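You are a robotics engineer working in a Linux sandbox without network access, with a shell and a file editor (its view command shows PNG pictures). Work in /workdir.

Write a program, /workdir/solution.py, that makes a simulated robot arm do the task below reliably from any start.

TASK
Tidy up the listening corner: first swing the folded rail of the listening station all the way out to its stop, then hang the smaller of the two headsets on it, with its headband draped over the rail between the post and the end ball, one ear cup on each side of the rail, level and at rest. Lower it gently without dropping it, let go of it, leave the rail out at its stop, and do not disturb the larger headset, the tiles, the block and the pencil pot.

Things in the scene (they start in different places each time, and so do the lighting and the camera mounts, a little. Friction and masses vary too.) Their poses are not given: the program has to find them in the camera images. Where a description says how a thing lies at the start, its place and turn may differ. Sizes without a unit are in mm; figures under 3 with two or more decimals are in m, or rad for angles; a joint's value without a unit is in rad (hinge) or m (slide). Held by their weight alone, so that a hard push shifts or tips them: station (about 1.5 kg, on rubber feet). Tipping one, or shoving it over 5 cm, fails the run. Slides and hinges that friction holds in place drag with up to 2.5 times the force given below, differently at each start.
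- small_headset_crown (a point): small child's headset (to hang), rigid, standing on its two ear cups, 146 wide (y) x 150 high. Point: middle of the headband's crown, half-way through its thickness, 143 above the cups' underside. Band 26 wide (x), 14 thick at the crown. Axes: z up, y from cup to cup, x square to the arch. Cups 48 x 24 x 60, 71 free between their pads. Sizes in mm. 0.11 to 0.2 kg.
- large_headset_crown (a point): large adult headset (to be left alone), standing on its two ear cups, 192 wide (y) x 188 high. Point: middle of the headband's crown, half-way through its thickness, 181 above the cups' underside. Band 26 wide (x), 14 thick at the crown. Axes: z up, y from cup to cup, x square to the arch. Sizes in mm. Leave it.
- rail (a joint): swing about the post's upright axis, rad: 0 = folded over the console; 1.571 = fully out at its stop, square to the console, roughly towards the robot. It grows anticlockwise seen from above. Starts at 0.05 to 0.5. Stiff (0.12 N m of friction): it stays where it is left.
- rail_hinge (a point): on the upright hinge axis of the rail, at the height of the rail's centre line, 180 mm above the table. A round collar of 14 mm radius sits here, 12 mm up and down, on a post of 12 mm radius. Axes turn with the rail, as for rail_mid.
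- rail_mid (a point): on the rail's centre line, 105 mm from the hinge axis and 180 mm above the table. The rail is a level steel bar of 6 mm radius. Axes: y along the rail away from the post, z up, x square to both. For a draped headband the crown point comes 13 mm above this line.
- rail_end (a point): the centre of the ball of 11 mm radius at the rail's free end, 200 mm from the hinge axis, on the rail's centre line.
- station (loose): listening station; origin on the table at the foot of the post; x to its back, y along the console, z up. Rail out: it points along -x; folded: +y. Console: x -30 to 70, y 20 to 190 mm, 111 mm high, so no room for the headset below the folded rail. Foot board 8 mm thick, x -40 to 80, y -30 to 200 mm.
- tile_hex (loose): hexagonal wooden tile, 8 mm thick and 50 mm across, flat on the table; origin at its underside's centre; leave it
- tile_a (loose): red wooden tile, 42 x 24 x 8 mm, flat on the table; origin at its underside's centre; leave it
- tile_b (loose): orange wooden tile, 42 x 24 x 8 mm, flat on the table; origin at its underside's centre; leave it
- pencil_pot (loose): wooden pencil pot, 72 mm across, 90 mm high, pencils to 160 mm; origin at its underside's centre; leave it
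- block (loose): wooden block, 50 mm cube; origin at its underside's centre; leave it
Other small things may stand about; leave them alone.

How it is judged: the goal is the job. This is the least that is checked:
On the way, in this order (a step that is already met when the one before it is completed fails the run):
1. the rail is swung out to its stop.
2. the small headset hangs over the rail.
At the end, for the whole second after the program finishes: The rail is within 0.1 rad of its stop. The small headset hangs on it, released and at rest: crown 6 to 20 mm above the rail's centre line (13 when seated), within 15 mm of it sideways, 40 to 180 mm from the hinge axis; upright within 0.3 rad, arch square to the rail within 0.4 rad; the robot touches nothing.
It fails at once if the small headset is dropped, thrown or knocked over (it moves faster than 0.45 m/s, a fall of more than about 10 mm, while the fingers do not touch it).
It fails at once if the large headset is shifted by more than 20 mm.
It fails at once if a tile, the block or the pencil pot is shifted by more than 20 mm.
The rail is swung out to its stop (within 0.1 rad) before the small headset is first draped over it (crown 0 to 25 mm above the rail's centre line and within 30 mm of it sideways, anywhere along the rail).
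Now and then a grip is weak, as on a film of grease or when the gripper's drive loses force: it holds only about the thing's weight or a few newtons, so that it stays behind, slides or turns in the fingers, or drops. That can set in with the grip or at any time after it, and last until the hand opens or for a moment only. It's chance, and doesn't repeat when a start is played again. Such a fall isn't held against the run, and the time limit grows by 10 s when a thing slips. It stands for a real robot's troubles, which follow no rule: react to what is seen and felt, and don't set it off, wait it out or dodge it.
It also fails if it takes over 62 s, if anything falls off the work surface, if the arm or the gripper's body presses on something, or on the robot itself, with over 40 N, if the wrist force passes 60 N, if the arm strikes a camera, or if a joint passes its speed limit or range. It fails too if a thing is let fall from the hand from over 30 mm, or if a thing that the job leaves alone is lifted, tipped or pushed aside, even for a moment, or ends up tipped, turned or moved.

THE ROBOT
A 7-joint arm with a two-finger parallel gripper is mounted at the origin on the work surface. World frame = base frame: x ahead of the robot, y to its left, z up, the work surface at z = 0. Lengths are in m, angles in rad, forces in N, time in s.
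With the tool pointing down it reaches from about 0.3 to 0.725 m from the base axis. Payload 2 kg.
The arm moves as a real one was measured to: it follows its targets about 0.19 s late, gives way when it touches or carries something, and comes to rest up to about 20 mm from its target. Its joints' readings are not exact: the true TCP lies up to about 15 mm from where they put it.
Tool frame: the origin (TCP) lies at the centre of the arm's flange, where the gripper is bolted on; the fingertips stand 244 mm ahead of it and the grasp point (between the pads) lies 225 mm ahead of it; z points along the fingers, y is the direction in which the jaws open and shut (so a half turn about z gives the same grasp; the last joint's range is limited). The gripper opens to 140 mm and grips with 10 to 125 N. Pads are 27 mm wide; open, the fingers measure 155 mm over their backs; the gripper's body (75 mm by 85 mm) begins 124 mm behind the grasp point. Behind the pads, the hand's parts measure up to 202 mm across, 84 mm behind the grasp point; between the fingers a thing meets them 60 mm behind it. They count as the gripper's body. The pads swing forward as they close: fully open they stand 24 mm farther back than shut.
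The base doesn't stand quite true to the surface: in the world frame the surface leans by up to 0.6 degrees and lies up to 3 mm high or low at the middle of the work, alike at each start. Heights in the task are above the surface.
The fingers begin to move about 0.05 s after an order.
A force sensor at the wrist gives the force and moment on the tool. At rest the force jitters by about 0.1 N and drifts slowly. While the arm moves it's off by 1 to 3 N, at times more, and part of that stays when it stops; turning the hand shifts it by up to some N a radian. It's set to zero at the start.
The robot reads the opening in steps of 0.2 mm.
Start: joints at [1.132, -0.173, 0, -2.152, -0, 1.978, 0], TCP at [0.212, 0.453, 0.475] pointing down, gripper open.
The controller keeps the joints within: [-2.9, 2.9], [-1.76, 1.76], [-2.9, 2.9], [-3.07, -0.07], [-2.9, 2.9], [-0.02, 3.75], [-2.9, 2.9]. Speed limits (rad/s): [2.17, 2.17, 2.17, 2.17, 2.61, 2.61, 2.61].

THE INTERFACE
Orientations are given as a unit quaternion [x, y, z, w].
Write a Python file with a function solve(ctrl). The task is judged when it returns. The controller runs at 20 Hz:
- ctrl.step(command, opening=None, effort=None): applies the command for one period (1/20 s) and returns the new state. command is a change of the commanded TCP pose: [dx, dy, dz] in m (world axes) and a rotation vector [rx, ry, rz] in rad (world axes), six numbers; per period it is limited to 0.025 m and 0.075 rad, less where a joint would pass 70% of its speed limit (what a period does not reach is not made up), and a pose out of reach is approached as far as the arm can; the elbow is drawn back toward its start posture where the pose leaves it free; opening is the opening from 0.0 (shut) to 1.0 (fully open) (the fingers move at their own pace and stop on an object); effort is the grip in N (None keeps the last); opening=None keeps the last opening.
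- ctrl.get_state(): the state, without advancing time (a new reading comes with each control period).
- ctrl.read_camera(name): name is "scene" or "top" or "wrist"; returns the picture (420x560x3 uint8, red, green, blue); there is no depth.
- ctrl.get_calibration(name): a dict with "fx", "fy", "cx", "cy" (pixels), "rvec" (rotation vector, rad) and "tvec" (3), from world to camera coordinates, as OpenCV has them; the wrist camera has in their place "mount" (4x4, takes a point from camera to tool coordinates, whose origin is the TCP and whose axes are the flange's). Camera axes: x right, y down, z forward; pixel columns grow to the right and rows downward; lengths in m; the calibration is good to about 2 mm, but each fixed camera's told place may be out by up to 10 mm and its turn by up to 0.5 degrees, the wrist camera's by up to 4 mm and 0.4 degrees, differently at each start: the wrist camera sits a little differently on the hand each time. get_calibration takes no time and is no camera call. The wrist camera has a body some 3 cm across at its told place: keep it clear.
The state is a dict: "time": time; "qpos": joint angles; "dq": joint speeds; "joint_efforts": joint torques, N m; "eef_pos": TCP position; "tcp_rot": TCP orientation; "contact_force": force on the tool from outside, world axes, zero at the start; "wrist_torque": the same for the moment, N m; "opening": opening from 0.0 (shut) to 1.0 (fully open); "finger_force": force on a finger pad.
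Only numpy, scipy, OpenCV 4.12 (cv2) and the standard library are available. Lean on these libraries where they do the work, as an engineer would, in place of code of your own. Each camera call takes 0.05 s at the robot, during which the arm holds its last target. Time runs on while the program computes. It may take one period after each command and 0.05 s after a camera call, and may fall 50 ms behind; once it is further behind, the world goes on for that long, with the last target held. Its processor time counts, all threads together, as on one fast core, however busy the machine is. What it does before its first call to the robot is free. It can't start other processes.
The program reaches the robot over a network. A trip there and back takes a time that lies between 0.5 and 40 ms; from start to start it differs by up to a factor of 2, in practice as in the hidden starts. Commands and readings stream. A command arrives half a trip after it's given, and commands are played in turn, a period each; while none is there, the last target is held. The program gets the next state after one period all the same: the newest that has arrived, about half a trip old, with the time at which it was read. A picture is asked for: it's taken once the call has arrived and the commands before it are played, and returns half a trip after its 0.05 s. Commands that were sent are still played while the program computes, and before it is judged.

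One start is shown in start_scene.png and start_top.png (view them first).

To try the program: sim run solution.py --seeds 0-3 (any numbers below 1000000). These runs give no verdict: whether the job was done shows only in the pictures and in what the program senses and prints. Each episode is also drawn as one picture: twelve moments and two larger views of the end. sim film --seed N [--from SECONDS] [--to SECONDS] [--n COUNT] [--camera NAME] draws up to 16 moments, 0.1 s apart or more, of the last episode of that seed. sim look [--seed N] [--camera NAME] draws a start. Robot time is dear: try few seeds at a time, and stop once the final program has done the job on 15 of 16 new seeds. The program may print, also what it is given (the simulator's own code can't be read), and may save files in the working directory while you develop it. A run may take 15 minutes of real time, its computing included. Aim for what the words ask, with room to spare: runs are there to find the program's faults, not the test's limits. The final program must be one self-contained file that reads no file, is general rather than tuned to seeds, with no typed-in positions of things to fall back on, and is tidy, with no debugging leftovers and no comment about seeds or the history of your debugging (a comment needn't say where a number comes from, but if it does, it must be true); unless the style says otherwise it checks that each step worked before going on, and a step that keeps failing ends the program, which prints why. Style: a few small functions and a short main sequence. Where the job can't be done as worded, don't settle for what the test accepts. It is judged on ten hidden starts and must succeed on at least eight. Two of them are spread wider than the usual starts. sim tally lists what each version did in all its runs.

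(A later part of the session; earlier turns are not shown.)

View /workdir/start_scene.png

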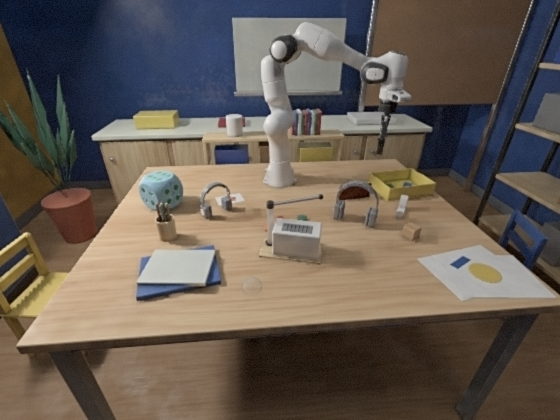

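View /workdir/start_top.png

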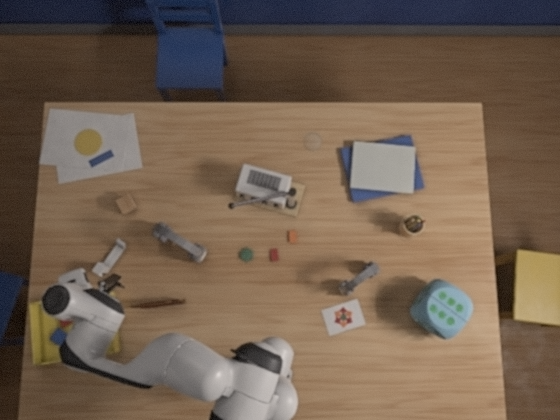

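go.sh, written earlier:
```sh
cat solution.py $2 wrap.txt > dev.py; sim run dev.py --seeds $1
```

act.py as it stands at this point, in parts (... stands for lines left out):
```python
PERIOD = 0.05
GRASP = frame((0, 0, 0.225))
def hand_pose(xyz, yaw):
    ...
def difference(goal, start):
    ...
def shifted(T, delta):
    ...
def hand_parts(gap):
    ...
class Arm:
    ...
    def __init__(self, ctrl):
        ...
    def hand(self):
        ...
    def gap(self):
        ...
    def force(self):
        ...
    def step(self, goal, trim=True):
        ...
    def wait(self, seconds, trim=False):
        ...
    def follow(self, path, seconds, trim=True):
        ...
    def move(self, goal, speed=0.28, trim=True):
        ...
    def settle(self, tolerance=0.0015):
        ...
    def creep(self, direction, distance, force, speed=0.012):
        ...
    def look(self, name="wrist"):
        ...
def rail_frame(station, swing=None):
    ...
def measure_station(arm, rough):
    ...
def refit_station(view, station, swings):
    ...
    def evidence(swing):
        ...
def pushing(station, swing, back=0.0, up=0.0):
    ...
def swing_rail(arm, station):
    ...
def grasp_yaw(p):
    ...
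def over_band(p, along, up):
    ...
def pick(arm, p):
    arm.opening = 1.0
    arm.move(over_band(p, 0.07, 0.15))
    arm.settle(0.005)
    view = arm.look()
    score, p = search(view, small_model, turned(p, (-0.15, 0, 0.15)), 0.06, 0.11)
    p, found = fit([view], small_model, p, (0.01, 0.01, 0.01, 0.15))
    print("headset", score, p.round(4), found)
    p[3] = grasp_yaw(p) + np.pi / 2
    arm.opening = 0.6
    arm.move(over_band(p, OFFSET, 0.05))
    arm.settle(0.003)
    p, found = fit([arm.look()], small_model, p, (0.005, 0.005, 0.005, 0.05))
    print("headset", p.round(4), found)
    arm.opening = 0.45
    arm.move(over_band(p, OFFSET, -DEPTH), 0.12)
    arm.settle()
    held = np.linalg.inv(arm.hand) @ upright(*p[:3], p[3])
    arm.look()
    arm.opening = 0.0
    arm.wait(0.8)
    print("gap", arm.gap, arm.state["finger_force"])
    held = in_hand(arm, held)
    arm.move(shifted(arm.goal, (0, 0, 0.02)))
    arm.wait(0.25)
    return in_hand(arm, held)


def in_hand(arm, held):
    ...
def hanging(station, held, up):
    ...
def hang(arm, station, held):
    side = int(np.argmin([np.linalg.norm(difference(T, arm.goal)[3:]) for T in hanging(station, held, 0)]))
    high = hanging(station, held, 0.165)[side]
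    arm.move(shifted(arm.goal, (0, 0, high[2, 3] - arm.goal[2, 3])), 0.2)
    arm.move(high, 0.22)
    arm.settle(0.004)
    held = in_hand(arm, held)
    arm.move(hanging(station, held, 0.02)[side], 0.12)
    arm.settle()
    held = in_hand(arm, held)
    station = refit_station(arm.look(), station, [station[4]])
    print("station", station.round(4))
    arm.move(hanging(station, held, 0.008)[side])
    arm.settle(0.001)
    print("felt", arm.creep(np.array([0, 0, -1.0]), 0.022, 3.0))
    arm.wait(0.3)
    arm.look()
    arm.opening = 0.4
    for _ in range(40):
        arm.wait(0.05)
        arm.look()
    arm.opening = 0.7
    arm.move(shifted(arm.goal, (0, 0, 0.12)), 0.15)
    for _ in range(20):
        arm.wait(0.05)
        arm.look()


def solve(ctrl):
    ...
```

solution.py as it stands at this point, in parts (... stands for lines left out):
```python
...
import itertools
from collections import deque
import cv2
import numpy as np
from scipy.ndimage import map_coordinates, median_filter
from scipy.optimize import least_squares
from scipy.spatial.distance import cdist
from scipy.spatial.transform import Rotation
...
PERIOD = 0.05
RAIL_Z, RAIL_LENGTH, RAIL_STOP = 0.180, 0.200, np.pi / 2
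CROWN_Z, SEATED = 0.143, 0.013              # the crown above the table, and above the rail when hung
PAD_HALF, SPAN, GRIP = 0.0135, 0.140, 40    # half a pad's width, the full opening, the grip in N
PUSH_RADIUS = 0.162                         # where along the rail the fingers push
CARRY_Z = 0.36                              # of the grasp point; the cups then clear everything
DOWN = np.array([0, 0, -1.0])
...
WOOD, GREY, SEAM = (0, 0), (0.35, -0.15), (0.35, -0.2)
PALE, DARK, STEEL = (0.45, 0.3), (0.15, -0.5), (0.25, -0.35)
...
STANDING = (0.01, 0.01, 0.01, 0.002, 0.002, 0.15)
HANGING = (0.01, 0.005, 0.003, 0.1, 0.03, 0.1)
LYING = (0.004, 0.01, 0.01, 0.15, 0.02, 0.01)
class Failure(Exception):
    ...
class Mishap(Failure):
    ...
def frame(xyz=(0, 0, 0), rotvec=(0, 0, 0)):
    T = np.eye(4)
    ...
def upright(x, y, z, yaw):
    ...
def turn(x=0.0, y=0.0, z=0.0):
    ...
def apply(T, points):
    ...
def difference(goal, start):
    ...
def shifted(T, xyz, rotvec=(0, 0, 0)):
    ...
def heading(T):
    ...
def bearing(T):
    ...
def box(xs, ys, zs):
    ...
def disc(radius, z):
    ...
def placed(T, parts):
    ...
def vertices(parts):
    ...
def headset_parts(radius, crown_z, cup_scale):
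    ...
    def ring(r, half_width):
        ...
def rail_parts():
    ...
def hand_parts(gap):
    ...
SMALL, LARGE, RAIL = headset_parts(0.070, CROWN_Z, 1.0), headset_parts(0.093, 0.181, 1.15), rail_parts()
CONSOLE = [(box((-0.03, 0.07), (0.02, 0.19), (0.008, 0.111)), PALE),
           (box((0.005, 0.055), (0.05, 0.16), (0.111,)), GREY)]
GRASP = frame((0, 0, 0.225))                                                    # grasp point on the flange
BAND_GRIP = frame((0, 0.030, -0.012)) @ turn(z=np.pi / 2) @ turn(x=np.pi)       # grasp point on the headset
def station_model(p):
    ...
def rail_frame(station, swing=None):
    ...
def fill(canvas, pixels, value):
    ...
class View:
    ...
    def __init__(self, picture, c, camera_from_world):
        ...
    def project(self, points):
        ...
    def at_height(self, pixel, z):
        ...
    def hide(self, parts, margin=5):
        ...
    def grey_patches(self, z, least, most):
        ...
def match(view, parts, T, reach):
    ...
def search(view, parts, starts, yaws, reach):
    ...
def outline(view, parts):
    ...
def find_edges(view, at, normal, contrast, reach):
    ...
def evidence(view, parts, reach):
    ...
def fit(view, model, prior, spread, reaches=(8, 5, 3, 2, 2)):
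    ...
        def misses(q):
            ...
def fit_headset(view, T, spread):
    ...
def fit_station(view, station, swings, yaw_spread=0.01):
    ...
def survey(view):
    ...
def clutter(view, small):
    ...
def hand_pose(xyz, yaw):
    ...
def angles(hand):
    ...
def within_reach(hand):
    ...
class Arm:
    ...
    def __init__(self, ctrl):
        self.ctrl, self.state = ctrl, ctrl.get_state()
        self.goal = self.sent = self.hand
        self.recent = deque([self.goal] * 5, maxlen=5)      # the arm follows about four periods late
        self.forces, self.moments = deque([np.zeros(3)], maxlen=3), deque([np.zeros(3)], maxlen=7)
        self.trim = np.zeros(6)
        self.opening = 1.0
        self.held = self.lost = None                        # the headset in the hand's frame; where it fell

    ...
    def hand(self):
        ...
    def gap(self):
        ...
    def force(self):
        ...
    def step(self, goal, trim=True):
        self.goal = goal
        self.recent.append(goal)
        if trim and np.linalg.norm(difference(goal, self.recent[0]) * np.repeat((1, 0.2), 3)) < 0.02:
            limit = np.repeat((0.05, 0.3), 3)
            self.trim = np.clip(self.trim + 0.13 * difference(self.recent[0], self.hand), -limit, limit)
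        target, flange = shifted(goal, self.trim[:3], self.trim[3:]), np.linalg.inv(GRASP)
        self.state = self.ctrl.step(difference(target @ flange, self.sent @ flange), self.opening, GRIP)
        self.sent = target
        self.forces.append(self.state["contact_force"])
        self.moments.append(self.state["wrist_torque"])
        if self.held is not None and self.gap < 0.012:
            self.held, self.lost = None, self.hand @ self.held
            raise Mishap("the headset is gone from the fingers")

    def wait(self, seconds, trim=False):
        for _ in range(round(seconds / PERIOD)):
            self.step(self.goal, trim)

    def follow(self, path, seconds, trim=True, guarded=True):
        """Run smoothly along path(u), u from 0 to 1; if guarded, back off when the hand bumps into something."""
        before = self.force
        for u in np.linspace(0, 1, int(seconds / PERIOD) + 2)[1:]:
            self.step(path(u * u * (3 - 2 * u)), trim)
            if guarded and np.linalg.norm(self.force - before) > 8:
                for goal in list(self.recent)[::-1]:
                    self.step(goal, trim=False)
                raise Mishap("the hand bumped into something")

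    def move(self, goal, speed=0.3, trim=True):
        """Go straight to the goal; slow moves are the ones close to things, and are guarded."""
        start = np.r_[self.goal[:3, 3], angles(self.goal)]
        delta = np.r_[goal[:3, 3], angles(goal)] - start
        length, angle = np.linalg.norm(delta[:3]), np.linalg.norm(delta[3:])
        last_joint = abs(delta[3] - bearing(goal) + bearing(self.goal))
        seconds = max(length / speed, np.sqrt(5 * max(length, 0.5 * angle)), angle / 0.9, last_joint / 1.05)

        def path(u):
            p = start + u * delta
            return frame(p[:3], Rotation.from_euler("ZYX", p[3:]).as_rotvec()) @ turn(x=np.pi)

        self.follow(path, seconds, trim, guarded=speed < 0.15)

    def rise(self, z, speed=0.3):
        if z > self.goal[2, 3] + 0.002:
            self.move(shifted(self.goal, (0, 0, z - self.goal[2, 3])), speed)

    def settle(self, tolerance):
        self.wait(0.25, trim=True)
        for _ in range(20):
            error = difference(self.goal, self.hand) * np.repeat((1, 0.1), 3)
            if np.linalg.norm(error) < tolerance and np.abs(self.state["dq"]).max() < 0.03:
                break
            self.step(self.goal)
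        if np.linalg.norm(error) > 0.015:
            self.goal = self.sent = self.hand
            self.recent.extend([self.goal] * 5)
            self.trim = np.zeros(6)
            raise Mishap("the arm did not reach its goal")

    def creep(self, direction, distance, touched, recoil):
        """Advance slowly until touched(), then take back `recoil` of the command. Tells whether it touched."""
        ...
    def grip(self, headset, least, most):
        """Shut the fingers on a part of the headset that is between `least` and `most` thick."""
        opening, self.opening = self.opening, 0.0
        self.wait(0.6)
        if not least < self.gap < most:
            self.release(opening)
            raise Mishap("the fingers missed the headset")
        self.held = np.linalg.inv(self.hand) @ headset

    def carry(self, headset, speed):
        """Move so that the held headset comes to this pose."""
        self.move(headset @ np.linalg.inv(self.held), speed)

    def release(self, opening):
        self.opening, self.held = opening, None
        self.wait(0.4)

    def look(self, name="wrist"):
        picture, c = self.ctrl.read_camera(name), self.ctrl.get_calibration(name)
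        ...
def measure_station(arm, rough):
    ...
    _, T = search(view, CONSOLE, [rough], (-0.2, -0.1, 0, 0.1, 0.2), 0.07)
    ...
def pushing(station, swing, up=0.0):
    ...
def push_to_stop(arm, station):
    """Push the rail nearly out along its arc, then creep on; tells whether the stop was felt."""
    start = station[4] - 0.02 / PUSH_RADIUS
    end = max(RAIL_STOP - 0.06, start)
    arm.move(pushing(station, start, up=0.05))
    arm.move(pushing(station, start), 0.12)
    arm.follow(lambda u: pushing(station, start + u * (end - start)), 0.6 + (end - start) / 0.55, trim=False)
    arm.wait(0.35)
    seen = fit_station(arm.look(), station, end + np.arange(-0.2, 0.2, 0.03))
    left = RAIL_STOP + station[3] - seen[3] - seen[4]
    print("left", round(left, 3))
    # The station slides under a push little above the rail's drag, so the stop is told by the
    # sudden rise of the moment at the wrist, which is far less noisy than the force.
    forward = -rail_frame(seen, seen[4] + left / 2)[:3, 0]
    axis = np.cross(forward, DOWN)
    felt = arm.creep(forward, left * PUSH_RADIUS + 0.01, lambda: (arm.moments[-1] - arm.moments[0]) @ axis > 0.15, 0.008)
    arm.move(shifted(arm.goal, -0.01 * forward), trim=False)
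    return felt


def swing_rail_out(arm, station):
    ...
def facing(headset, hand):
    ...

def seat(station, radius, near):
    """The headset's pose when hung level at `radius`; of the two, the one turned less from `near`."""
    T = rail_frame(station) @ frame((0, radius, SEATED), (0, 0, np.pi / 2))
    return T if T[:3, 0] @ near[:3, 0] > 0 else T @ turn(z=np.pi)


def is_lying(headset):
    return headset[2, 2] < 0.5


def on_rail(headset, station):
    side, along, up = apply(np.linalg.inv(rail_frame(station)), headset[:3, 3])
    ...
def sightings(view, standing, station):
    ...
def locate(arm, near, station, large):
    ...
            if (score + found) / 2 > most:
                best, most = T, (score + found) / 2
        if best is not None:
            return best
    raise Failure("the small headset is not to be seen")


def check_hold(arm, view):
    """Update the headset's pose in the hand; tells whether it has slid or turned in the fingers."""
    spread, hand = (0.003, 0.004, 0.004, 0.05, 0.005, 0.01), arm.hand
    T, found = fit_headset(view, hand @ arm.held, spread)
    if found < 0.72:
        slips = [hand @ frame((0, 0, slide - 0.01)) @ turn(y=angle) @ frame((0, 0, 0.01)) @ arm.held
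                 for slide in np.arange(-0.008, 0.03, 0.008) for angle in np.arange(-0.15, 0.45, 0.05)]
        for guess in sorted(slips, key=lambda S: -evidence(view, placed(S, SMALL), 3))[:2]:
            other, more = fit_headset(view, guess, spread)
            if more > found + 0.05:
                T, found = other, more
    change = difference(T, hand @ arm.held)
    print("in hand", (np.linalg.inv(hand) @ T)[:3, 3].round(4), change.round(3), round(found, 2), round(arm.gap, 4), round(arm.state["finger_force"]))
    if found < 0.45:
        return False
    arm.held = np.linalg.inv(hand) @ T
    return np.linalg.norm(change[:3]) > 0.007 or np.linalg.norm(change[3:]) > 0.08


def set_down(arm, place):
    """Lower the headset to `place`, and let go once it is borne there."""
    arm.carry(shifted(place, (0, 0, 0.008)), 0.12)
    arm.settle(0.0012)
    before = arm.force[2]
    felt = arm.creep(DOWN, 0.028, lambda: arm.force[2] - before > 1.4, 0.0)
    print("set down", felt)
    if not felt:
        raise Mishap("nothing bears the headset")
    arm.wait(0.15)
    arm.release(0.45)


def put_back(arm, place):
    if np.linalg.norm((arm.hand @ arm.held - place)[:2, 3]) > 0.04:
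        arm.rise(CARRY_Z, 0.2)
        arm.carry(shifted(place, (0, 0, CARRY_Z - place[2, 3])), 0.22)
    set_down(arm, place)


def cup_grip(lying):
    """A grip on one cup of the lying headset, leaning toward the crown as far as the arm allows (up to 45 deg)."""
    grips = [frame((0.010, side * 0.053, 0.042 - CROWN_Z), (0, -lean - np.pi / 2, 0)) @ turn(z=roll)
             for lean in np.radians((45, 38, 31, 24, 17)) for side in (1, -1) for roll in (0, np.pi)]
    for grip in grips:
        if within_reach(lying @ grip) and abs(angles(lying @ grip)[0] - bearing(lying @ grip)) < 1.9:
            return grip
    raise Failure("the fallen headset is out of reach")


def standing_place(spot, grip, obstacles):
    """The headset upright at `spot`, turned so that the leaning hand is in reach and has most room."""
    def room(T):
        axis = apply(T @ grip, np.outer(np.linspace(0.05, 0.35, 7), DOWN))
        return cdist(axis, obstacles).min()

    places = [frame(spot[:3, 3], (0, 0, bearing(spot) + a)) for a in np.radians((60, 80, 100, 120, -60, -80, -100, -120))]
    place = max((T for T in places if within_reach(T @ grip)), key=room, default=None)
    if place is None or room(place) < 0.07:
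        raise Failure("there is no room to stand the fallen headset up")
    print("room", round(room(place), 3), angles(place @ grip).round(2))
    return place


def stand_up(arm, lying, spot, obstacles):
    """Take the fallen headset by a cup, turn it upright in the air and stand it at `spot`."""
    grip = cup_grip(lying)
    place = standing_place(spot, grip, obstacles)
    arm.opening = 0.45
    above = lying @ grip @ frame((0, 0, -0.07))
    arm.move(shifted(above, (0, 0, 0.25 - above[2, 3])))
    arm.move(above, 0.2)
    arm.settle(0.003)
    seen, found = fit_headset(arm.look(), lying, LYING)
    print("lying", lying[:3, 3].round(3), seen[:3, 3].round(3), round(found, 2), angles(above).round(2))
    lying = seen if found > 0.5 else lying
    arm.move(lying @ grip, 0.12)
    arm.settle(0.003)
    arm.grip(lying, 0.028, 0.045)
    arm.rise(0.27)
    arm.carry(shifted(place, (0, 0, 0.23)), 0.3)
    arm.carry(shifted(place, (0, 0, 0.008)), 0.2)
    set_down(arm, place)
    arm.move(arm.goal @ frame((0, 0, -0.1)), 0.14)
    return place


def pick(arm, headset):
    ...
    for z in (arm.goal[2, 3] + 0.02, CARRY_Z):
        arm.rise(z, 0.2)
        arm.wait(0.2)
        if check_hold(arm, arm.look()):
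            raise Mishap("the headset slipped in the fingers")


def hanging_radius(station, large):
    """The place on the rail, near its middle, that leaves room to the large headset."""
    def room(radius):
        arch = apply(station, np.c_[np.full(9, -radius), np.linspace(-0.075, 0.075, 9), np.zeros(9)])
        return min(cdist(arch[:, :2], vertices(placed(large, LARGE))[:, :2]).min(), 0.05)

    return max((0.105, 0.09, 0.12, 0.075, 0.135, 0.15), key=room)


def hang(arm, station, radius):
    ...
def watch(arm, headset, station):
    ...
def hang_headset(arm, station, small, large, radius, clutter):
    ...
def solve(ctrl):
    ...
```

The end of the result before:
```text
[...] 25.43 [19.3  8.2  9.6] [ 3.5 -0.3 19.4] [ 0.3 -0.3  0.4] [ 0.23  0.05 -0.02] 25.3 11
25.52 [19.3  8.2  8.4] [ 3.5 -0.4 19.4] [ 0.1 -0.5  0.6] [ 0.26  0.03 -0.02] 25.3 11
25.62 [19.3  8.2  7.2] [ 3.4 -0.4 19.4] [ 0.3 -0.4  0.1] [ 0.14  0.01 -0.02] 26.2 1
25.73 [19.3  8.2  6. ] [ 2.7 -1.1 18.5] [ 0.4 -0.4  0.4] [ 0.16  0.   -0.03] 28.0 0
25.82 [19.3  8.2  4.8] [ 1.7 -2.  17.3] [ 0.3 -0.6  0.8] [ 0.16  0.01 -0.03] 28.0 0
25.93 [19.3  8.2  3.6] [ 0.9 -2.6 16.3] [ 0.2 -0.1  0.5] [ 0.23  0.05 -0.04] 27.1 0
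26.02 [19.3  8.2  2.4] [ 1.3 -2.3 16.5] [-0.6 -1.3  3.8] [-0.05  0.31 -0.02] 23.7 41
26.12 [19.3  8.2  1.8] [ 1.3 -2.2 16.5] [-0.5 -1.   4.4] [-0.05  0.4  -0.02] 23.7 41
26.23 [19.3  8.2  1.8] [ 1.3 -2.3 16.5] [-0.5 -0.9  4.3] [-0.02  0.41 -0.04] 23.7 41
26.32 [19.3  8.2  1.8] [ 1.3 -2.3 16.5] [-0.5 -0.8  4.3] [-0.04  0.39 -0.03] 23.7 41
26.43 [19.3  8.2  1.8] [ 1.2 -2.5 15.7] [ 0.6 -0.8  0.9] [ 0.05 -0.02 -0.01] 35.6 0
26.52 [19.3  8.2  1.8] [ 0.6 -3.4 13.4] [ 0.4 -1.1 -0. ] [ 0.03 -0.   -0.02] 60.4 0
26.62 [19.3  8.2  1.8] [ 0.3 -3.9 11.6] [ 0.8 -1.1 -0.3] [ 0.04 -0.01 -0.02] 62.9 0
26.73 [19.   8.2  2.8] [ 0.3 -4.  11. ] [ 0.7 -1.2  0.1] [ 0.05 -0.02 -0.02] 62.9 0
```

```bash
cd /workdir; python3 - <<'E'
s=open('solution.py').read()
def rep(a,b):
    global s
    assert s.count(a)==1,a
    s=s.replace(a,b)
def between(a,b,new):
    global s
    i=s.index(a); j=s.index(b,i) if b else len(s); s=s[:i]+new+s[j:]
rep("self.held = self.lost = None                        # the headset in the hand's frame; where it fell",
    "self.held = None                                    # the headset's pose in the hand, while it is held\n        self.headset = None                                 # its last known pose in the world")
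rep('''        if self.held is not None and self.gap < 0.012:
            self.held, self.lost = None, self.hand @ self.held
            raise Mishap("the headset is gone from the fingers")
''','''        if self.held is not None:
            self.headset = self.hand @ self.held
            if self.gap < 0.012:
                self.held = None
                raise Mishap("the headset is gone from the fingers")
''')
between("    def follow","    def move",'''    def bumped(self, before):
        return np.linalg.norm(self.force - before) > 7

    def weakened(self, _=None):
        return self.state["finger_force"] < GRIP / 2

    def follow(self, path, seconds, trim=True, guard=None):
        """Run smoothly along path(u), u from 0 to 1; back off if guard(the force at the start) comes true."""
        before = self.force
        for u in np.linspace(0, 1, int(seconds / PERIOD) + 2)[1:]:
            self.step(path(u * u * (3 - 2 * u)), trim)
            if guard and guard(before):
                for goal in list(self.recent)[::-1]:
                    self.step(goal, trim=False)
                raise Mishap("the grip has weakened" if guard == self.weakened else "the hand bumped into something")

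''')
rep('''    def move(self, goal, speed=0.3, trim=True):
        """Go straight to the goal; slow moves are the ones close to things, and are guarded."""
''','''    def move(self, goal, speed=0.3, trim=True, guard=None):
''')
rep('''        self.follow(path, seconds, trim, guarded=speed < 0.15)
''','''        self.follow(path, seconds, trim, guard)

    def approach(self, goal):
        self.move(goal, 0.13, guard=self.bumped)
''')
rep('''    def rise(self, z, speed=0.3):''','''    def rise(self, z, speed=0.3, guard=None):''')
rep("z - self.goal[2, 3])), speed)","z - self.goal[2, 3])), speed, guard=guard)")
between("    def settle","        if np.linalg.norm(error) > 0.015",'''    def settle(self, tolerance):
        """Trim until the hand rests at its goal, or something holds it off."""
        before = self.force
        for n in range(25):
            error = difference(self.goal, self.hand) * np.repeat((1, 0.1), 3)
            there = np.linalg.norm(error) < tolerance and np.abs(self.state["dq"]).max() < 0.03
            if n >= 5 and (there or np.linalg.norm(self.force - before) > 4):
                break
            self.step(self.goal)
''')
rep('''        if not least < self.gap < most:
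            self.release(opening)
            raise Mishap("the fingers missed the headset")
''','''        if not least < self.gap < most or self.weakened():
            self.release(opening)
            raise Mishap("the fingers have no firm grip on the headset")
''')
between("    def carry","    def release",'''    def holding_at(self, headset):
        """The hand's pose that brings the held headset to this one."""
        return headset @ np.linalg.inv(self.held)

''')
rep("arm.move(pushing(station, start), 0.12)","arm.approach(pushing(station, start))")
rep("0.6 + (end - start) / 0.55, trim=False)","0.6 + (end - start) / 0.55, False, arm.bumped)")
between("def is_lying","def check_hold",'''def draped(station, near, tilt):
    """The headset resting on the rail's middle at a tilt, which takes the rail round its arch by half as much again."""
    rail_in_arch = apply(frame((0, 0, -0.062), (-1.5 * tilt, 0, 0)), (0, 0, 0.049))
    return seat(station, 0.105, near) @ frame((0, 0, -SEATED), (tilt, 0, 0)) @ frame(-rail_in_arch)


def rail_seen_from(headset, station):
    """The rail's nearest point in the headset's frame, and its distance from the hinge."""
    along = apply(np.linalg.inv(rail_frame(station)), headset[:3, 3])[1]
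    return apply(np.linalg.inv(headset) @ rail_frame(station), (0, along, 0)), along


def posture(headset, station):
    """How the headset rests: "hung", "askew" on the rail, "standing", "lying", or None if in none of these ways."""
    (_, side, up), along = rail_seen_from(headset, station)
    height = headset[2, 3] - station[2]
    if abs(np.hypot(side, up + 0.062) - 0.05) < 0.015 and 0.02 < along < 0.19 and height > 0.16:
        return "hung" if abs(side) < 0.01 and 0.05 < along < 0.17 and headset[2, 2] > np.cos(0.12) else "askew"
    if headset[2, 2] > 0.98 and abs(height - CROWN_Z) < 0.02:
        return "standing"
    return "lying" if headset[2, 0] > 0.95 and height < 0.05 else None


def sightings(view, standing, station):
    """Matches for the headset: standing about where it is expected; then, farther off, lying, draped or standing."""
    yield search(view, SMALL, [standing], (-0.2, -0.1, 0, 0.1, 0.2), 0.07), STANDING
    lying = frame((*standing[:2, 3], station[2] + 0.022)) @ turn(y=-np.pi / 2)
    around = [shifted(lying, 0, (0, 0, yaw)) @ frame((0, 0, 0.07)) for yaw in np.arange(0, 2 * np.pi, np.pi / 10)]
    yield search(view, SMALL, around, [0], 0.17), LYING
    for tilt in (0, 0.2, -0.2, 0.4, -0.4, 0.6, -0.6, 0.8, -0.8):
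        yield search(view, SMALL, [draped(station, standing, tilt)], (-0.15, 0, 0.15), 0.07), HANGING
    yield search(view, SMALL, [standing], np.arange(0, np.pi, np.pi / 12), 0.15), STANDING


def locate(arm, station, large):
    """Find the small headset from above its last known pose."""
    arm.opening = max(arm.opening, 0.45)
    arm.rise(0.28)
    arm.opening = 1.0
    yaw = heading(arm.headset @ turn(z=np.pi / 2)) - np.pi / 2
    standing = facing(upright(*arm.headset[:2, 3], station[2] + CROWN_Z, yaw), arm.goal)
    for height in (0.15, 0.25):
        arm.move(hand_pose(apply(standing, (0, 0.07, height)), heading(standing @ BAND_GRIP)))
        arm.settle(0.005)
        view = arm.look()
        view.hide(placed(upright(*station[:4]), CONSOLE) + placed(large, LARGE))
        best, most = None, 0.65
        for (score, T), spread in sightings(view, standing, station):
            T, found = fit_headset(view, T, spread) if score > 0.5 else (T, 0)
            print("headset", round(score, 2), T[:3, 3].round(4), T[:3, 2].round(2), round(found, 2), posture(T, station))
            if posture(T, station) and (score + found) / 2 > most:
                best, most = T, (score + found) / 2
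            if most > 0.8:
                break
        if best is not None:
            arm.headset = best
            return best
    raise Failure("the small headset is not to be seen in a pose that it can be taken from")


''')
rep('''    """Update the headset's pose in the hand; tells whether it has slid or turned in the fingers."""''','''    """Update the headset's pose in the hand; tells whether it has slid or turned in the fingers."""''')
between("def set_down","def cup_grip",'''def lower_until_borne(arm, place):
    free = arm.force[2]
    arm.approach(arm.holding_at(shifted(place, (0, 0, 0.008))))
    arm.settle(0.0012)
    before = arm.force[2]
    if before - free > 3:
        return True
    for _ in range(2):
        height = arm.headset[2, 3]
        if arm.creep(DOWN, 0.016, lambda: arm.force[2] - before > 1.4, 0.0):
            return True
        check_hold(arm, arm.look())
        if (arm.hand @ arm.held)[2, 3] > height - 0.005:      # a weak grip slides on over a headset that has landed
            return True
    return False


def set_down(arm, place):
    """Lower the headset to `place`, and let go only once it is borne there."""
    if not lower_until_borne(arm, place):
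        raise Mishap("nothing bears the headset")
    print("set down", (arm.headset - place)[:3, 3].round(4))
    arm.wait(0.15)
    arm.release(0.45)


def put_back(arm, place):
    """Return the held headset to where it was taken from."""
    if np.linalg.norm((arm.headset - place)[:2, 3]) > 0.04:
        arm.rise(CARRY_Z, 0.2)
        arm.move(arm.holding_at(shifted(place, (0, 0, CARRY_Z - place[2, 3]))), 0.22)
    if arm.headset[2, 3] > place[2, 3] + 0.06:
        arm.move(shifted(arm.goal, (0, 0, place[2, 3] + 0.04 - arm.headset[2, 3])), 0.2)
    arm.settle(0.01)
    check_hold(arm, arm.look())
    off = difference(arm.hand @ arm.held, place)
    if off[2] < 0.004 and np.hypot(*off[3:5]) < 0.06:        # it has stayed behind
        arm.release(0.45)
    else:
        set_down(arm, place)


''')
between("def stand_up","def hanging_radius",'''def stand_up(arm, lying, grip, place):
    """Take the fallen headset by a cup, turn it upright in the air and stand it at `place`."""
    arm.opening = 0.45
    above = lying @ grip @ frame((0, 0, -0.07))
    arm.move(shifted(above, (0, 0, 0.25 - above[2, 3])))
    arm.move(above, 0.2, guard=arm.bumped)
    arm.settle(0.003)
    seen, found = fit_headset(arm.look(), lying, LYING)
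    print("lying", lying[:3, 3].round(3), seen[:3, 3].round(3), round(found, 2), angles(above).round(2))
    lying = seen if found > 0.5 else lying
    arm.approach(lying @ grip)
    arm.settle(0.003)
    arm.grip(lying, 0.028, 0.045)
    arm.rise(0.27)
    arm.move(arm.holding_at(shifted(place, (0, 0, 0.23))))
    arm.move(arm.holding_at(shifted(place, (0, 0, 0.02))), 0.2, guard=arm.bumped)
    set_down(arm, place)
    arm.move(arm.goal @ frame((0, 0, -0.1)), 0.2)


def grip_band(arm, headset, spread):
    """Grip the band beside the crown, after a closer look."""
    arm.opening = 0.6
    arm.move(headset @ BAND_GRIP @ frame((0, 0, -0.06)))
    arm.settle(0.003)
    headset, found = fit_headset(arm.look(), headset, spread)
    print("headset", headset[:3, 3].round(4), round(heading(headset), 3), round(found, 2))
    if found < 0.5:
        raise Mishap("the headset is not where it was seen")
    arm.opening = 0.45
    arm.approach(headset @ BAND_GRIP)
    arm.settle(0.002)
    arm.grip(headset, 0.018, 0.034)
    check_hold(arm, arm.look())


def lift(arm, heights):
    """Lift the headset in stages, checking the hold after each."""
    for z in heights:
        arm.rise(z, 0.2, guard=arm.weakened)
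        arm.settle(0.01)
        if check_hold(arm, arm.look()):
            raise Mishap("the headset slipped in the fingers")


''')
between("def hang(","def solve",'''def bring_over_rail(arm, place):
    """Carry the headset over its place and lower it along its own axis, so that the rail passes between the cups."""
    arm.move(arm.holding_at(shifted(place, (0, 0, 0.175))), 0.24)
    arm.settle(0.004)
    if check_hold(arm, arm.look()):
        place = place @ turn(x=np.arcsin((arm.hand @ arm.held)[2, 1]))
        arm.approach(arm.holding_at(place @ frame((0, 0, 0.185))))
    arm.approach(arm.holding_at(place @ frame((0, 0, 0.02))))


def seat_on_rail(arm, station, radius):
    """With headset and rail in one picture, centre and level the crown over the rail and set it down."""
    arm.settle(0.002)
    view = arm.look()
    check_hold(arm, view)
    view.hide(placed(arm.hand @ arm.held, SMALL))
    station = fit_station(view, station, [station[4]])
    print("station", station.round(4))
    set_down(arm, seat(station, radius, arm.headset))


def watch(arm, station):
    """Draw back and watch the released headset until it is at rest. Returns the station as now seen."""
    arm.opening = 0.8
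    arm.rise(0.29, 0.15)
    arm.settle(0.005)
    tilts = deque(maxlen=6)
    for _ in range(60):
        view = arm.look()
        headset, found = fit_headset(view, arm.headset, HANGING)
        if found < 0.45:
            raise Mishap("the headset is not to be seen on the rail")
        arm.headset = headset
        tilts.append(np.arcsin(headset[2, 1]))
        if len(tilts) == tilts.maxlen and np.ptp(tilts) < 0.02:
            view.hide(placed(headset, SMALL))
            station = fit_station(view, station, station[4] + np.arange(-0.21, 0.06, 0.03))
            print("hangs", apply(np.linalg.inv(rail_frame(station)), headset[:3, 3]).round(4), np.round(tilts, 3), round(found, 2), station.round(3))
            return station
    raise Mishap("the headset does not come to rest")


def hang_headset(arm, station, small, large, radius, clutter):
    """Do whatever the headset's posture calls for, until it hangs at rest. Returns the station as last seen."""
    arm.headset = refuge = spot = shifted(small, (0, 0, station[2]))
    bar = apply(rail_frame(station), np.outer((0.05, 0.1, 0.15), (0, 1, 0)))
    obstacles = np.vstack([clutter, bar, vertices(station_model(station) + placed(large, LARGE))])
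    for _ in range(6):
        try:
            if arm.held is not None:
                put_back(arm, refuge)
            small = locate(arm, station, large)
            state = posture(small, station)
            if state == "lying":
                grip = cup_grip(small)
                refuge = standing_place(spot, grip, obstacles)
                stand_up(arm, small, grip, refuge)
                continue
            if state == "standing":
                refuge = facing(small, arm.goal)
                grip_band(arm, refuge, STANDING)
                refuge = arm.hand @ arm.held
                lift(arm, (arm.goal[2, 3] + 0.02, CARRY_Z))
                bring_over_rail(arm, seat(station, radius, arm.headset))
                seat_on_rail(arm, station, radius)
            elif state == "askew":
                refuge = small if rail_seen_from(small, station)[0][1] < 0 else small @ turn(z=np.pi)
                grip_band(arm, refuge, HANGING)
                lift(arm, [arm.goal[2, 3] + 0.012])
                arm.approach(arm.holding_at(seat(station, radius, arm.headset) @ frame((0, 0, 0.02))))
                seat_on_rail(arm, station, radius)
            station = watch(arm, station)
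            if posture(arm.headset, station) == "hung":
                return station
        except Mishap as mishap:
            print("MISHAP", mishap)
    if arm.held is not None:
        put_back(arm, refuge)
    raise Failure("the headset could not be hung")


''')
open('solution.py','w').write(s)
E
cat > inj28.txt <<'E'

AT=[50]
E
cat inj_drop.txt inj28.txt > i.txt; sh go.sh 28-29 i.txt | grep -v -e drawn -e printed -e left | cut -c1-150
```

```text
seed 28: stopped at 62.00 s: out of time (62.0 s, 1.86 s of it while the program computed)
  peaks (forces smoothed over 0.04 s; joint_speed as a share of its limit): {'wrist_N': 3.36, 'joint_speed': 0.66}
      0.0 [0.533 0.061] [0.438 0.226] [ 0.429 -0.246]
      4.3 station [ 0.5391  0.0358  0.0065 -0.319   0.0837]
     14.5 rail True [ 0.5438  0.0291  0.0071 -0.3094  1.5742]
     16.9 headset 0.93 [0.4506 0.2037 0.1512] [-0.02 -0.    1.  ] 0.87 standing
     19.1 headset [0.4505 0.2071 0.1501] -0.405 0.8
     21.7 in hand [-0.0336  0.0013 -0.0109] [ 0.004 -0.001  0.     0.02   0.019 -0.017] 0.83 0.0246 40
     22.8 in hand [-0.034   0.0014 -0.0117] [-0.    -0.     0.001  0.004 -0.001  0.001] 0.89 0.0246 40
     24.3 in hand [-0.034   0.0015 -0.0117] [ 0.    -0.     0.     0.001  0.     0.   ] 0.94 0.0246 40
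     24.5 INJECT 50 [0.461 0.234 0.365]
     25.0 MISHAP the headset is gone from the fingers
     26.5 headset 0.44 [0.407  0.2378 0.1501] [0. 0. 1.] 0 standing
     26.5 headset 0.88 [0.2661 0.2581 0.0265] [-0.62  0.79  0.  ] 0.63 lying
     26.5 headset 0.33 [0.4565 0.0882 0.2001] [0. 0. 1.] 0 askew
     26.5 headset 0.31 [0.4483 0.0652 0.1991] [-0.09 -0.18  0.98] 0 askew
     26.5 headset 0.35 [0.4704 0.1114 0.1991] [0.09 0.18 0.98] 0 None
     26.5 headset 0.29 [ 0.4189 -0.02    0.1962] [-0.12 -0.37  0.92] 0 None
     26.5 headset 0.36 [0.4765 0.1297 0.1962] [0.17 0.35 0.92] 0 None
     26.5 headset 0.28 [ 0.4143 -0.0346  0.1914] [-0.17 -0.54  0.83] 0 None
     26.5 headset 0.33 [0.4867 0.1505 0.1914] [0.25 0.51 0.83] 0 None
     26.5 headset 0.28 [ 0.4097 -0.043   0.1851] [-0.22 -0.68  0.7 ] 0 None
     26.5 headset 0.31 [0.4907 0.1698 0.1851] [0.32 0.64 0.7 ] 0 None
     26.5 headset 0.58 [0.3593 0.1734 0.1567] [ 0. -0.  1.] 0.38 standing
     26.5 room 0.155 [-1.62 -0.79  0.  ]
     31.0 lying [0.266 0.258 0.027] [0.268 0.268 0.03 ] 0.61 [ 2.24  0.78 -0.  ]
     43.1 in hand [ 0.0775 -0.0483 -0.0608] [-0.006 -0.003 -0.003 -0.002 -0.033  0.053] 0.26 0.0342 40
     43.5 set down [-0.0026 -0.0025  0.0033]
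     49.1 headset 0.94 [0.4312 0.2209 0.1498] [-0. -0.  1.] 0.86 standing
     51.3 headset [0.4321 0.2222 0.1521] -1.652 0.76
     53.8 in hand [-0.0338  0.002  -0.0137] [-0.002 -0.001  0.003  0.012 -0.006  0.   ] 0.88 0.0244 39
     54.9 in hand [-0.0338  0.0019 -0.013 ] [ 0.     0.    -0.001 -0.    -0.004  0.   ] 0.83 0.0244 39
     56.4 in hand [-0.0337  0.0021 -0.0128] [ 0.    -0.    -0.    -0.004  0.001 -0.009] 0.79 0.0244 39
     59.7 in hand [-0.0346  0.0018 -0.009 ] [-0.    -0.001 -0.004  0.     0.001 -0.003] 0.88 0.0244 39
seed 29: stopped at 62.00 s: out of time (62.0 s, 1.72 s of it while the program computed)
  peaks (forces smoothed over 0.04 s; joint_speed as a share of its limit): {'wrist_N': 3.72, 'joint_speed': 0.66}
      0.0 [ 0.667 -0.02 ] [0.415 0.207] [ 0.419 -0.289]
      4.8 station [ 0.6897 -0.0384  0.0097 -0.2116  0.1247]
     15.2 rail True [ 0.6867 -0.0408  0.0107 -0.2039  1.5764]
     18.0 headset 0.94 [0.4307 0.2052 0.1532] [-0.02 -0.    1.  ] 0.91 standing
     20.2 headset [0.429  0.207  0.1571] -0.898 0.84
     22.7 in hand [-0.0351 -0.0003 -0.0058] [ 0.001 -0.    -0.005  0.012  0.008 -0.004] 0.91 0.0242 40
     23.8 in hand [-0.0351 -0.0003 -0.0052] [ 0.     0.    -0.001  0.002 -0.004 -0.002] 0.97 0.0242 40
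     25.2 in hand [-0.0352 -0.0002 -0.0061] [ 0.    -0.     0.001 -0.003  0.003 -0.002] 0.98 0.0242 40
     25.4 INJECT 50 [0.452 0.224 0.365]
     25.9 MISHAP the headset is gone from the fingers
     27.9 headset 0.48 [0.4349 0.108  0.1537] [0. 0. 1.] 0 standing
     27.9 headset 0.85 [0.3284 0.3422 0.0255] [0.06 1.   0.01] 0.67 lying
     27.9 headset 0.19 [ 0.6134 -0.0052  0.2037] [0. 0. 1.] 0 askew
     27.9 headset 0.17 [0.628  0.003  0.2027] [-0.07 -0.19  0.98] 0 None
     27.9 headset 0.22 [0.6265 0.0126 0.2027] [0.07 0.19 0.98] 0 askew
     27.9 headset 0.16 [ 0.6232 -0.0084  0.1997] [-0.13 -0.37  0.92] 0 askew
     27.9 headset 0.22 [0.5576 0.0445 0.1997] [0.13 0.37 0.92] 0 askew
     27.9 headset 0.14 [ 0.6092 -0.0958  0.195 ] [-0.03 -0.56  0.83] 0 askew
     27.9 headset 0.2 [ 0.6135 -0.0416  0.195 ] [0.11 0.55 0.83] 0 None
     27.9 headset 0.2 [ 0.5894 -0.1324  0.1887] [-0.24 -0.67  0.7 ] 0 None
     27.9 headset 0.19 [ 0.6167 -0.0217  0.1887] [0.03 0.72 0.7 ] 0 askew
     27.9 headset 0.53 [0.348  0.2211 0.1518] [0. 0. 1.] 0.34 standing
     27.9 room 0.142 [-1.63 -0.79  0.  ]
     32.3 lying [0.328 0.342 0.026] [0.329 0.345 0.028] 0.69 [1.52 0.78 0.01]
     43.8 in hand [ 0.0817 -0.0536 -0.0621] [ 0.002 -0.001 -0.    -0.003 -0.004  0.043] 0.46 0.0342 39
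     44.5 set down [-0.0004 -0.0039  0.0011]
     50.1 headset 0.95 [0.4153 0.2036 0.1492] [-0.01  0.    1.  ] 0.91 standing
     52.3 headset [0.416  0.2057 0.1506] -1.675 0.94
     54.9 in hand [-0.037  -0.0003 -0.013 ] [-0.002  0.001  0.002  0.006  0.01   0.009] 0.92 0.0244 39
     55.9 in hand [-0.0369 -0.0003 -0.0129] [ 0.     0.    -0.     0.002  0.001  0.005] 0.95 0.0244 39
     57.5 in hand [-0.0366 -0.0004 -0.0122] [ 0.     0.    -0.001  0.001  0.002  0.001] 0.93 0.0244 39
     60.8 in hand [-0.0376 -0.0002 -0.0122] [-0.    -0.001  0.     0.018 -0.005 -0.008] 0.92 0.0244 39
2 run
```

```bash
cd /workdir; python3 - <<'E'
s=open('solution.py').read()
def rep(a,b,n=1):
    global s
    assert s.count(a)==n,(a,s.count(a))
    s=s.replace(a,b)
def between(a,b,new):
    global s
    i=s.index(a); j=s.index(b,i) if b else len(s); s=s[:i]+new+s[j:]
between("        for n in range(25):","            self.goal = self.sent = self.hand\n            self.recent.extend",'''        for n in range(25):
            error = np.linalg.norm(difference(self.goal, self.hand) * np.repeat((1, 0.1), 3))
            there = error < tolerance and np.abs(self.state["dq"]).max() < 0.04
            if n >= 5 and (there or np.linalg.norm(self.force - before) > 4):
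                break
            self.step(self.goal, trim=error > tolerance)
        if error > 0.02:
''')
rep("def settle(self, tolerance):","def settle(self, tolerance=0.008):")
s=s.replace("arm.settle(0.005)","arm.settle()").replace("arm.settle(0.01)","arm.settle()").replace("arm.settle(0.004)","arm.settle()")
rep('''    arm.settle(0.003)
    seen''','''    arm.settle(0.005)
    seen''')
rep('''    arm.settle(0.003)
    headset, found''','''    arm.settle(0.005)
    headset, found''')
rep('''    arm.settle(0.002)
    view = arm.look()''','''    arm.settle(0.004)
    view = arm.look()''')
rep("def lower_until_borne(arm, place):","def lower_until_borne(arm, place, tolerance):")
rep("arm.settle(0.0012)","arm.settle(tolerance)")
rep("def set_down(arm, place):","def set_down(arm, place, tolerance=0.004):")
rep("lower_until_borne(arm, place):\n        raise","lower_until_borne(arm, place, tolerance):\n        raise")
rep("set_down(arm, seat(station, radius, arm.headset))","set_down(arm, seat(station, radius, arm.headset), 0.0015)")
rep("arm.creep(DOWN, 0.016,","arm.creep(DOWN, 0.02,")
between("def standing_place","def stand_up",'''def standing_place(spot, lying, grip, obstacles):
    """The headset upright at `spot`, turned so that the leaning hand is in reach, has room and need not turn far."""
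    def room(T):
        return cdist(apply(T @ grip, np.outer(np.linspace(0.05, 0.35, 7), DOWN)), obstacles).min()

    def merit(T):
        return min(room(T), 0.13) - 0.005 * abs(angles(T @ grip)[0] - angles(lying @ grip)[0])

    places = [frame(spot[:3, 3], (0, 0, bearing(spot) + side * a)) for side in (1, -1) for a in np.radians((60, 80, 100, 120))]
    place = max((T for T in places if within_reach(T @ grip)), key=merit, default=None)
    if place is None or room(place) < 0.07:
        raise Failure("there is no room to stand the fallen headset up")
    print("room", round(room(place), 3), angles(place @ grip).round(2))
    return place


''')
rep('''                refuge = standing_place(spot, grip, obstacles)
                stand_up(arm, small, grip, refuge)
                continue
''','''                refuge = standing_place(spot, small, grip, obstacles)
                stand_up(arm, small, grip, refuge)
                small, state = refuge, "standing"
''')
rep('''    arm.move(arm.goal @ frame((0, 0, -0.1)), 0.2)
''','''    arm.move(arm.goal @ frame((0, 0, -0.08)))
    arm.move(shifted(arm.goal @ frame((0, 0, -0.02)), (0, 0, 0.22 - arm.goal[2, 3])))
''')
rep('''    headset, found = fit_headset(arm.look(), headset, spread)
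''','''    view = arm.look()
    headset, found = fit_headset(view, match(view, SMALL, headset, 0.02)[1], spread)
''')
rep("if most > 0.8:","if most > 0.75:")
open('solution.py','w').write(s)
E
echo "
AT=[44,52,48]" > inj28.txt
cat inj_drop.txt inj28.txt > i.txt; sh go.sh 32-35 i.txt | grep -v -e drawn -e printed -e left -e '\] 0 ' | cut -c1-150
```

```text
seed 32: stopped at 62.00 s: out of time (62.0 s, 2.01 s of it while the program computed)
  peaks (forces smoothed over 0.04 s; joint_speed as a share of its limit): {'wrist_N': 3.62, 'joint_speed': 0.7}
      0.0 [ 0.626 -0.073] [0.515 0.38 ] [ 0.445 -0.261]
      4.6 station [ 0.6303 -0.1037  0.0076 -0.1951  0.3713]
     14.1 rail True [ 0.6338 -0.1057  0.0096 -0.1869  1.5754]
     17.0 headset 0.95 [0.5222 0.3542 0.1544] [-0.03 -0.01  1.  ] 0.85 standing
     19.2 headset [0.5225 0.355  0.155 ] -0.607 0.86
     21.8 in hand [-0.0334  0.0002 -0.0121] [ 0.002 -0.001  0.001  0.012  0.017 -0.006] 0.88 0.0244 40
     22.7 in hand [-0.0334  0.0003 -0.0116] [ 0.    -0.    -0.     0.001 -0.001 -0.002] 0.92 0.0244 39
     24.6 in hand [-0.0334  0.0003 -0.0115] [ 0.    -0.    -0.     0.001 -0.001 -0.001] 0.97 0.0244 39
     24.6 INJECT 52 [0.542 0.382 0.356]
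     25.2 MISHAP the headset is gone from the fingers
     26.5 headset 0.77 [0.3508 0.4301 0.0288] [-0.46  0.89  0.  ] 0.69 lying
     26.5 headset 0.58 [0.427  0.3364 0.152 ] [0.04 0.02 1.  ] 0.42 standing
     26.5 room 0.152 [ 2.03 -0.79  0.  ]
     31.4 lying [0.351 0.43  0.029] [0.35  0.434 0.035] 0.55 [ 2.04  0.78 -0.01]
     41.0 in hand [ 0.0785 -0.052  -0.0599] [-0.001  0.002 -0.001 -0.006  0.011  0.025] 0.74 0.034 39
     41.3 set down [-0.0065 -0.0029 -0.0024]
     46.7 headset [0.5119 0.3739 0.1554] -1.136 0.86
     49.2 in hand [-0.0301  0.0003 -0.0095] [ 0.001 -0.002 -0.001  0.019  0.005 -0.013] 0.86 0.0244 40
     50.2 in hand [-0.0299  0.0004 -0.0099] [0.    0.    0.    0.001 0.004 0.002] 0.92 0.0244 39
     52.0 in hand [-0.03    0.0004 -0.0102] [-0.     0.     0.    -0.001  0.002  0.003] 0.97 0.0244 39
     55.2 in hand [-0.0304  0.0005 -0.0116] [ 0.    -0.     0.001  0.01  -0.001 -0.002] 0.85 0.0244 39
     57.4 in hand [-0.0304  0.0002 -0.0114] [-0.     0.    -0.    -0.004 -0.001  0.004] 0.86 0.0244 39
     57.4 station [ 0.6354 -0.1025  0.01   -0.1894  1.5876]
     60.6 set down [ 0.0046 -0.0018 -0.    ]
seed 33: ran (63.53 s, 2.88 s of it while the program computed)
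  peaks (forces smoothed over 0.04 s; joint_speed as a share of its limit): {'wrist_N': 21.26, 'joint_speed': 0.69}
      0.0 [0.658 0.013] [0.449 0.357] [ 0.401 -0.27 ]
      4.4 station [ 0.6586  0.0089  0.0051 -0.2277  0.3321]
     14.7 rail True [ 6.6170e-01 -7.0000e-04  9.2000e-03 -2.1830e-01  1.5755e+00]
     17.9 headset 0.96 [0.4629 0.3515 0.1529] [-0.02 -0.01  1.  ] 0.89 standing
     19.7 headset [0.4606 0.3537 0.153 ] 0.988 0.91
     22.2 in hand [-0.0274 -0.0004 -0.0122] [ 0.001  0.004  0.    -0.016  0.01  -0.009] 0.98 0.0249 40
     23.2 in hand [-0.0274 -0.0004 -0.0119] [ 0.    -0.    -0.    -0.003 -0.003 -0.001] 0.99 0.0249 40
     24.9 in hand [-0.0275 -0.0003 -0.0125] [0.    0.    0.001 0.    0.002 0.001] 0.98 0.0249 40
     25.1 INJECT 52 [0.435 0.368 0.36 ]
     25.5 MISHAP the headset is gone from the fingers
     26.8 headset 0.78 [0.3816 0.137  0.0333] [-0.49 -0.87 -0.02] 0.69 lying
     26.8 headset 0.6 [0.3823 0.2245 0.1218] [-0.02 -0.05  1.  ] 0.42 None
     26.8 room 0.132 [-0.72  0.79  0.  ]
     31.0 lying [0.382 0.137 0.033] [0.382 0.138 0.024] 0.37 [ 1.08 -0.81 -0.03]
     40.6 set down [-0.0018 -0.0016 -0.0065]
     46.0 headset [0.4458 0.3592 0.1525] -0.76 0.93
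     48.5 in hand [-0.0327  0.0001 -0.0125] [-0.001  0.     0.001  0.008 -0.003 -0.004] 0.98 0.0246 40
     49.4 in hand [-0.0328  0.0002 -0.0135] [-0.    -0.     0.001  0.002 -0.003 -0.003] 0.95 0.0246 40
     51.2 in hand [-0.0326 -0.     -0.0089] [ 0.     0.    -0.005  0.042 -0.04  -0.001] 0.97 0.0244 45
     53.2 in hand [-0.0327 -0.     -0.0098] [-0.    -0.     0.001  0.006 -0.004 -0.005] 0.88 0.0244 45
     54.8 in hand [-0.0329 -0.0002 -0.0097] [-0.    -0.    -0.     0.002 -0.001  0.002] 0.85 0.0244 48
     54.8 station [ 0.6656  0.0023  0.0072 -0.2207  1.5826]
     55.4 set down [-0.0049 -0.0007  0.0241]
     57.3 hangs [-0.0094  0.1022  0.0144] [0.084 0.1   0.103 0.099 0.092 0.09 ] 0.88 [ 0.665 -0.     0.009 -0.227  1.464]
    data/r2276491.pkl
seed 34: ran (30.1 s, 2.7 s of it while the program computed)
  peaks (forces smoothed over 0.04 s; joint_speed as a share of its limit): {'wrist_N': 3.13, 'joint_speed': 0.4}
      0.0 [ 0.511 -0.125] [ 0.416 -0.309] [0.413 0.33 ]
      4.4 station [ 0.5151 -0.125   0.0018 -0.0472  0.2341]
     13.6 rail True [ 0.515  -0.1235  0.005  -0.0352  1.576 ]
     17.1 headset 0.92 [ 0.4126 -0.3124  0.1453] [-0.    0.01  1.  ] 0.8 standing
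     19.3 headset [ 0.4127 -0.3105  0.1465] -2.874 0.86
     21.8 in hand [-0.0348  0.0016 -0.0122] [-0.     0.001  0.001  0.003 -0.014 -0.007] 0.8 0.0244 39
     22.7 in hand [-0.0347  0.0016 -0.0122] [ 0.    -0.     0.     0.001 -0.002  0.002] 0.79 0.0244 39
     24.2 INJECT 44 [ 0.418 -0.338  0.37 ]
     24.5 in hand [-0.0342  0.0023 -0.0022] [-0.001 -0.001 -0.01  -0.185 -0.034 -0.064] 0.5 0.028 0
     24.5 MISHAP the headset slipped in the fingers
     24.9 MISHAP the headset is gone from the fingers
     25.9 headset 0.63 [ 0.4759 -0.3024  0.1548] [-0.06 -0.02  1.  ] 0.48 standing
     25.9 headset 0.67 [ 0.379  -0.3287  0.0234] [-0.96 -0.26 -0.08] 0.36 lying
     25.9 headset 0.63 [ 0.5162 -0.2488  0.1141] [-0.  0.  1.] 0.37 None
     27.9 headset 0.63 [ 0.4855 -0.3026  0.1333] [ 0. -0.  1.] 0.53 standing
     27.9 headset 0.68 [ 0.377  -0.3296  0.026 ] [-0.97 -0.25 -0.06] 0.37 lying
     27.9 headset 0.63 [ 0.4855 -0.3026  0.1333] [ 0. -0.  1.] 0.53 standing
     27.9 stopped: the small headset is not to be seen in a pose that it can be taken from
    data/r2275612.pkl
seed 35: ran (30.27 s, 2.48 s of it while the program computed)
  peaks (forces smoothed over 0.04 s; joint_speed as a share of its limit): {'wrist_N': 3.92, 'joint_speed': 0.3}
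      0.0 [ 0.549 -0.016] [ 0.333 -0.315] [0.376 0.264]
      4.1 station [ 5.458e-01 -2.870e-02  2.000e-04  9.390e-02  1.064e-01]
     14.3 rail True [ 0.5457 -0.0278 -0.0037  0.1006  1.5801]
     17.3 headset 0.94 [ 0.3315 -0.3253  0.1451] [-0.01  0.01  1.  ] 0.78 standing
     19.5 headset [ 0.3321 -0.3234  0.1461] -0.968 0.75
     22.1 in hand [-0.0298 -0.0007 -0.0098] [ 0.004 -0.003 -0.002  0.014  0.005 -0.022] 0.81 0.0246 40
     23.0 in hand [-0.0298 -0.0008 -0.0096] [-0.     0.    -0.     0.002 -0.001  0.001] 0.85 0.0246 40
     24.5 INJECT 44 [ 0.356 -0.306  0.368]
     25.0 MISHAP the headset is gone from the fingers
     26.1 headset 0.69 [ 0.1893 -0.1258  0.0228] [-0.66  0.75 -0.04] 0.55 lying
     26.1 headset 0.64 [ 0.2696 -0.1614  0.1183] [-0.  0.  1.] 0.23 None
     28.1 headset 0.67 [ 0.1897 -0.1268  0.0241] [-0.65  0.76 -0.06] 0.54 lying
     28.1 headset 0.61 [ 0.2842 -0.1835  0.1555] [0. 0. 1.] 0.28 standing
     28.1 stopped: the small headset is not to be seen in a pose that it can be taken from
    data/r2275616.pkl
4 run
```

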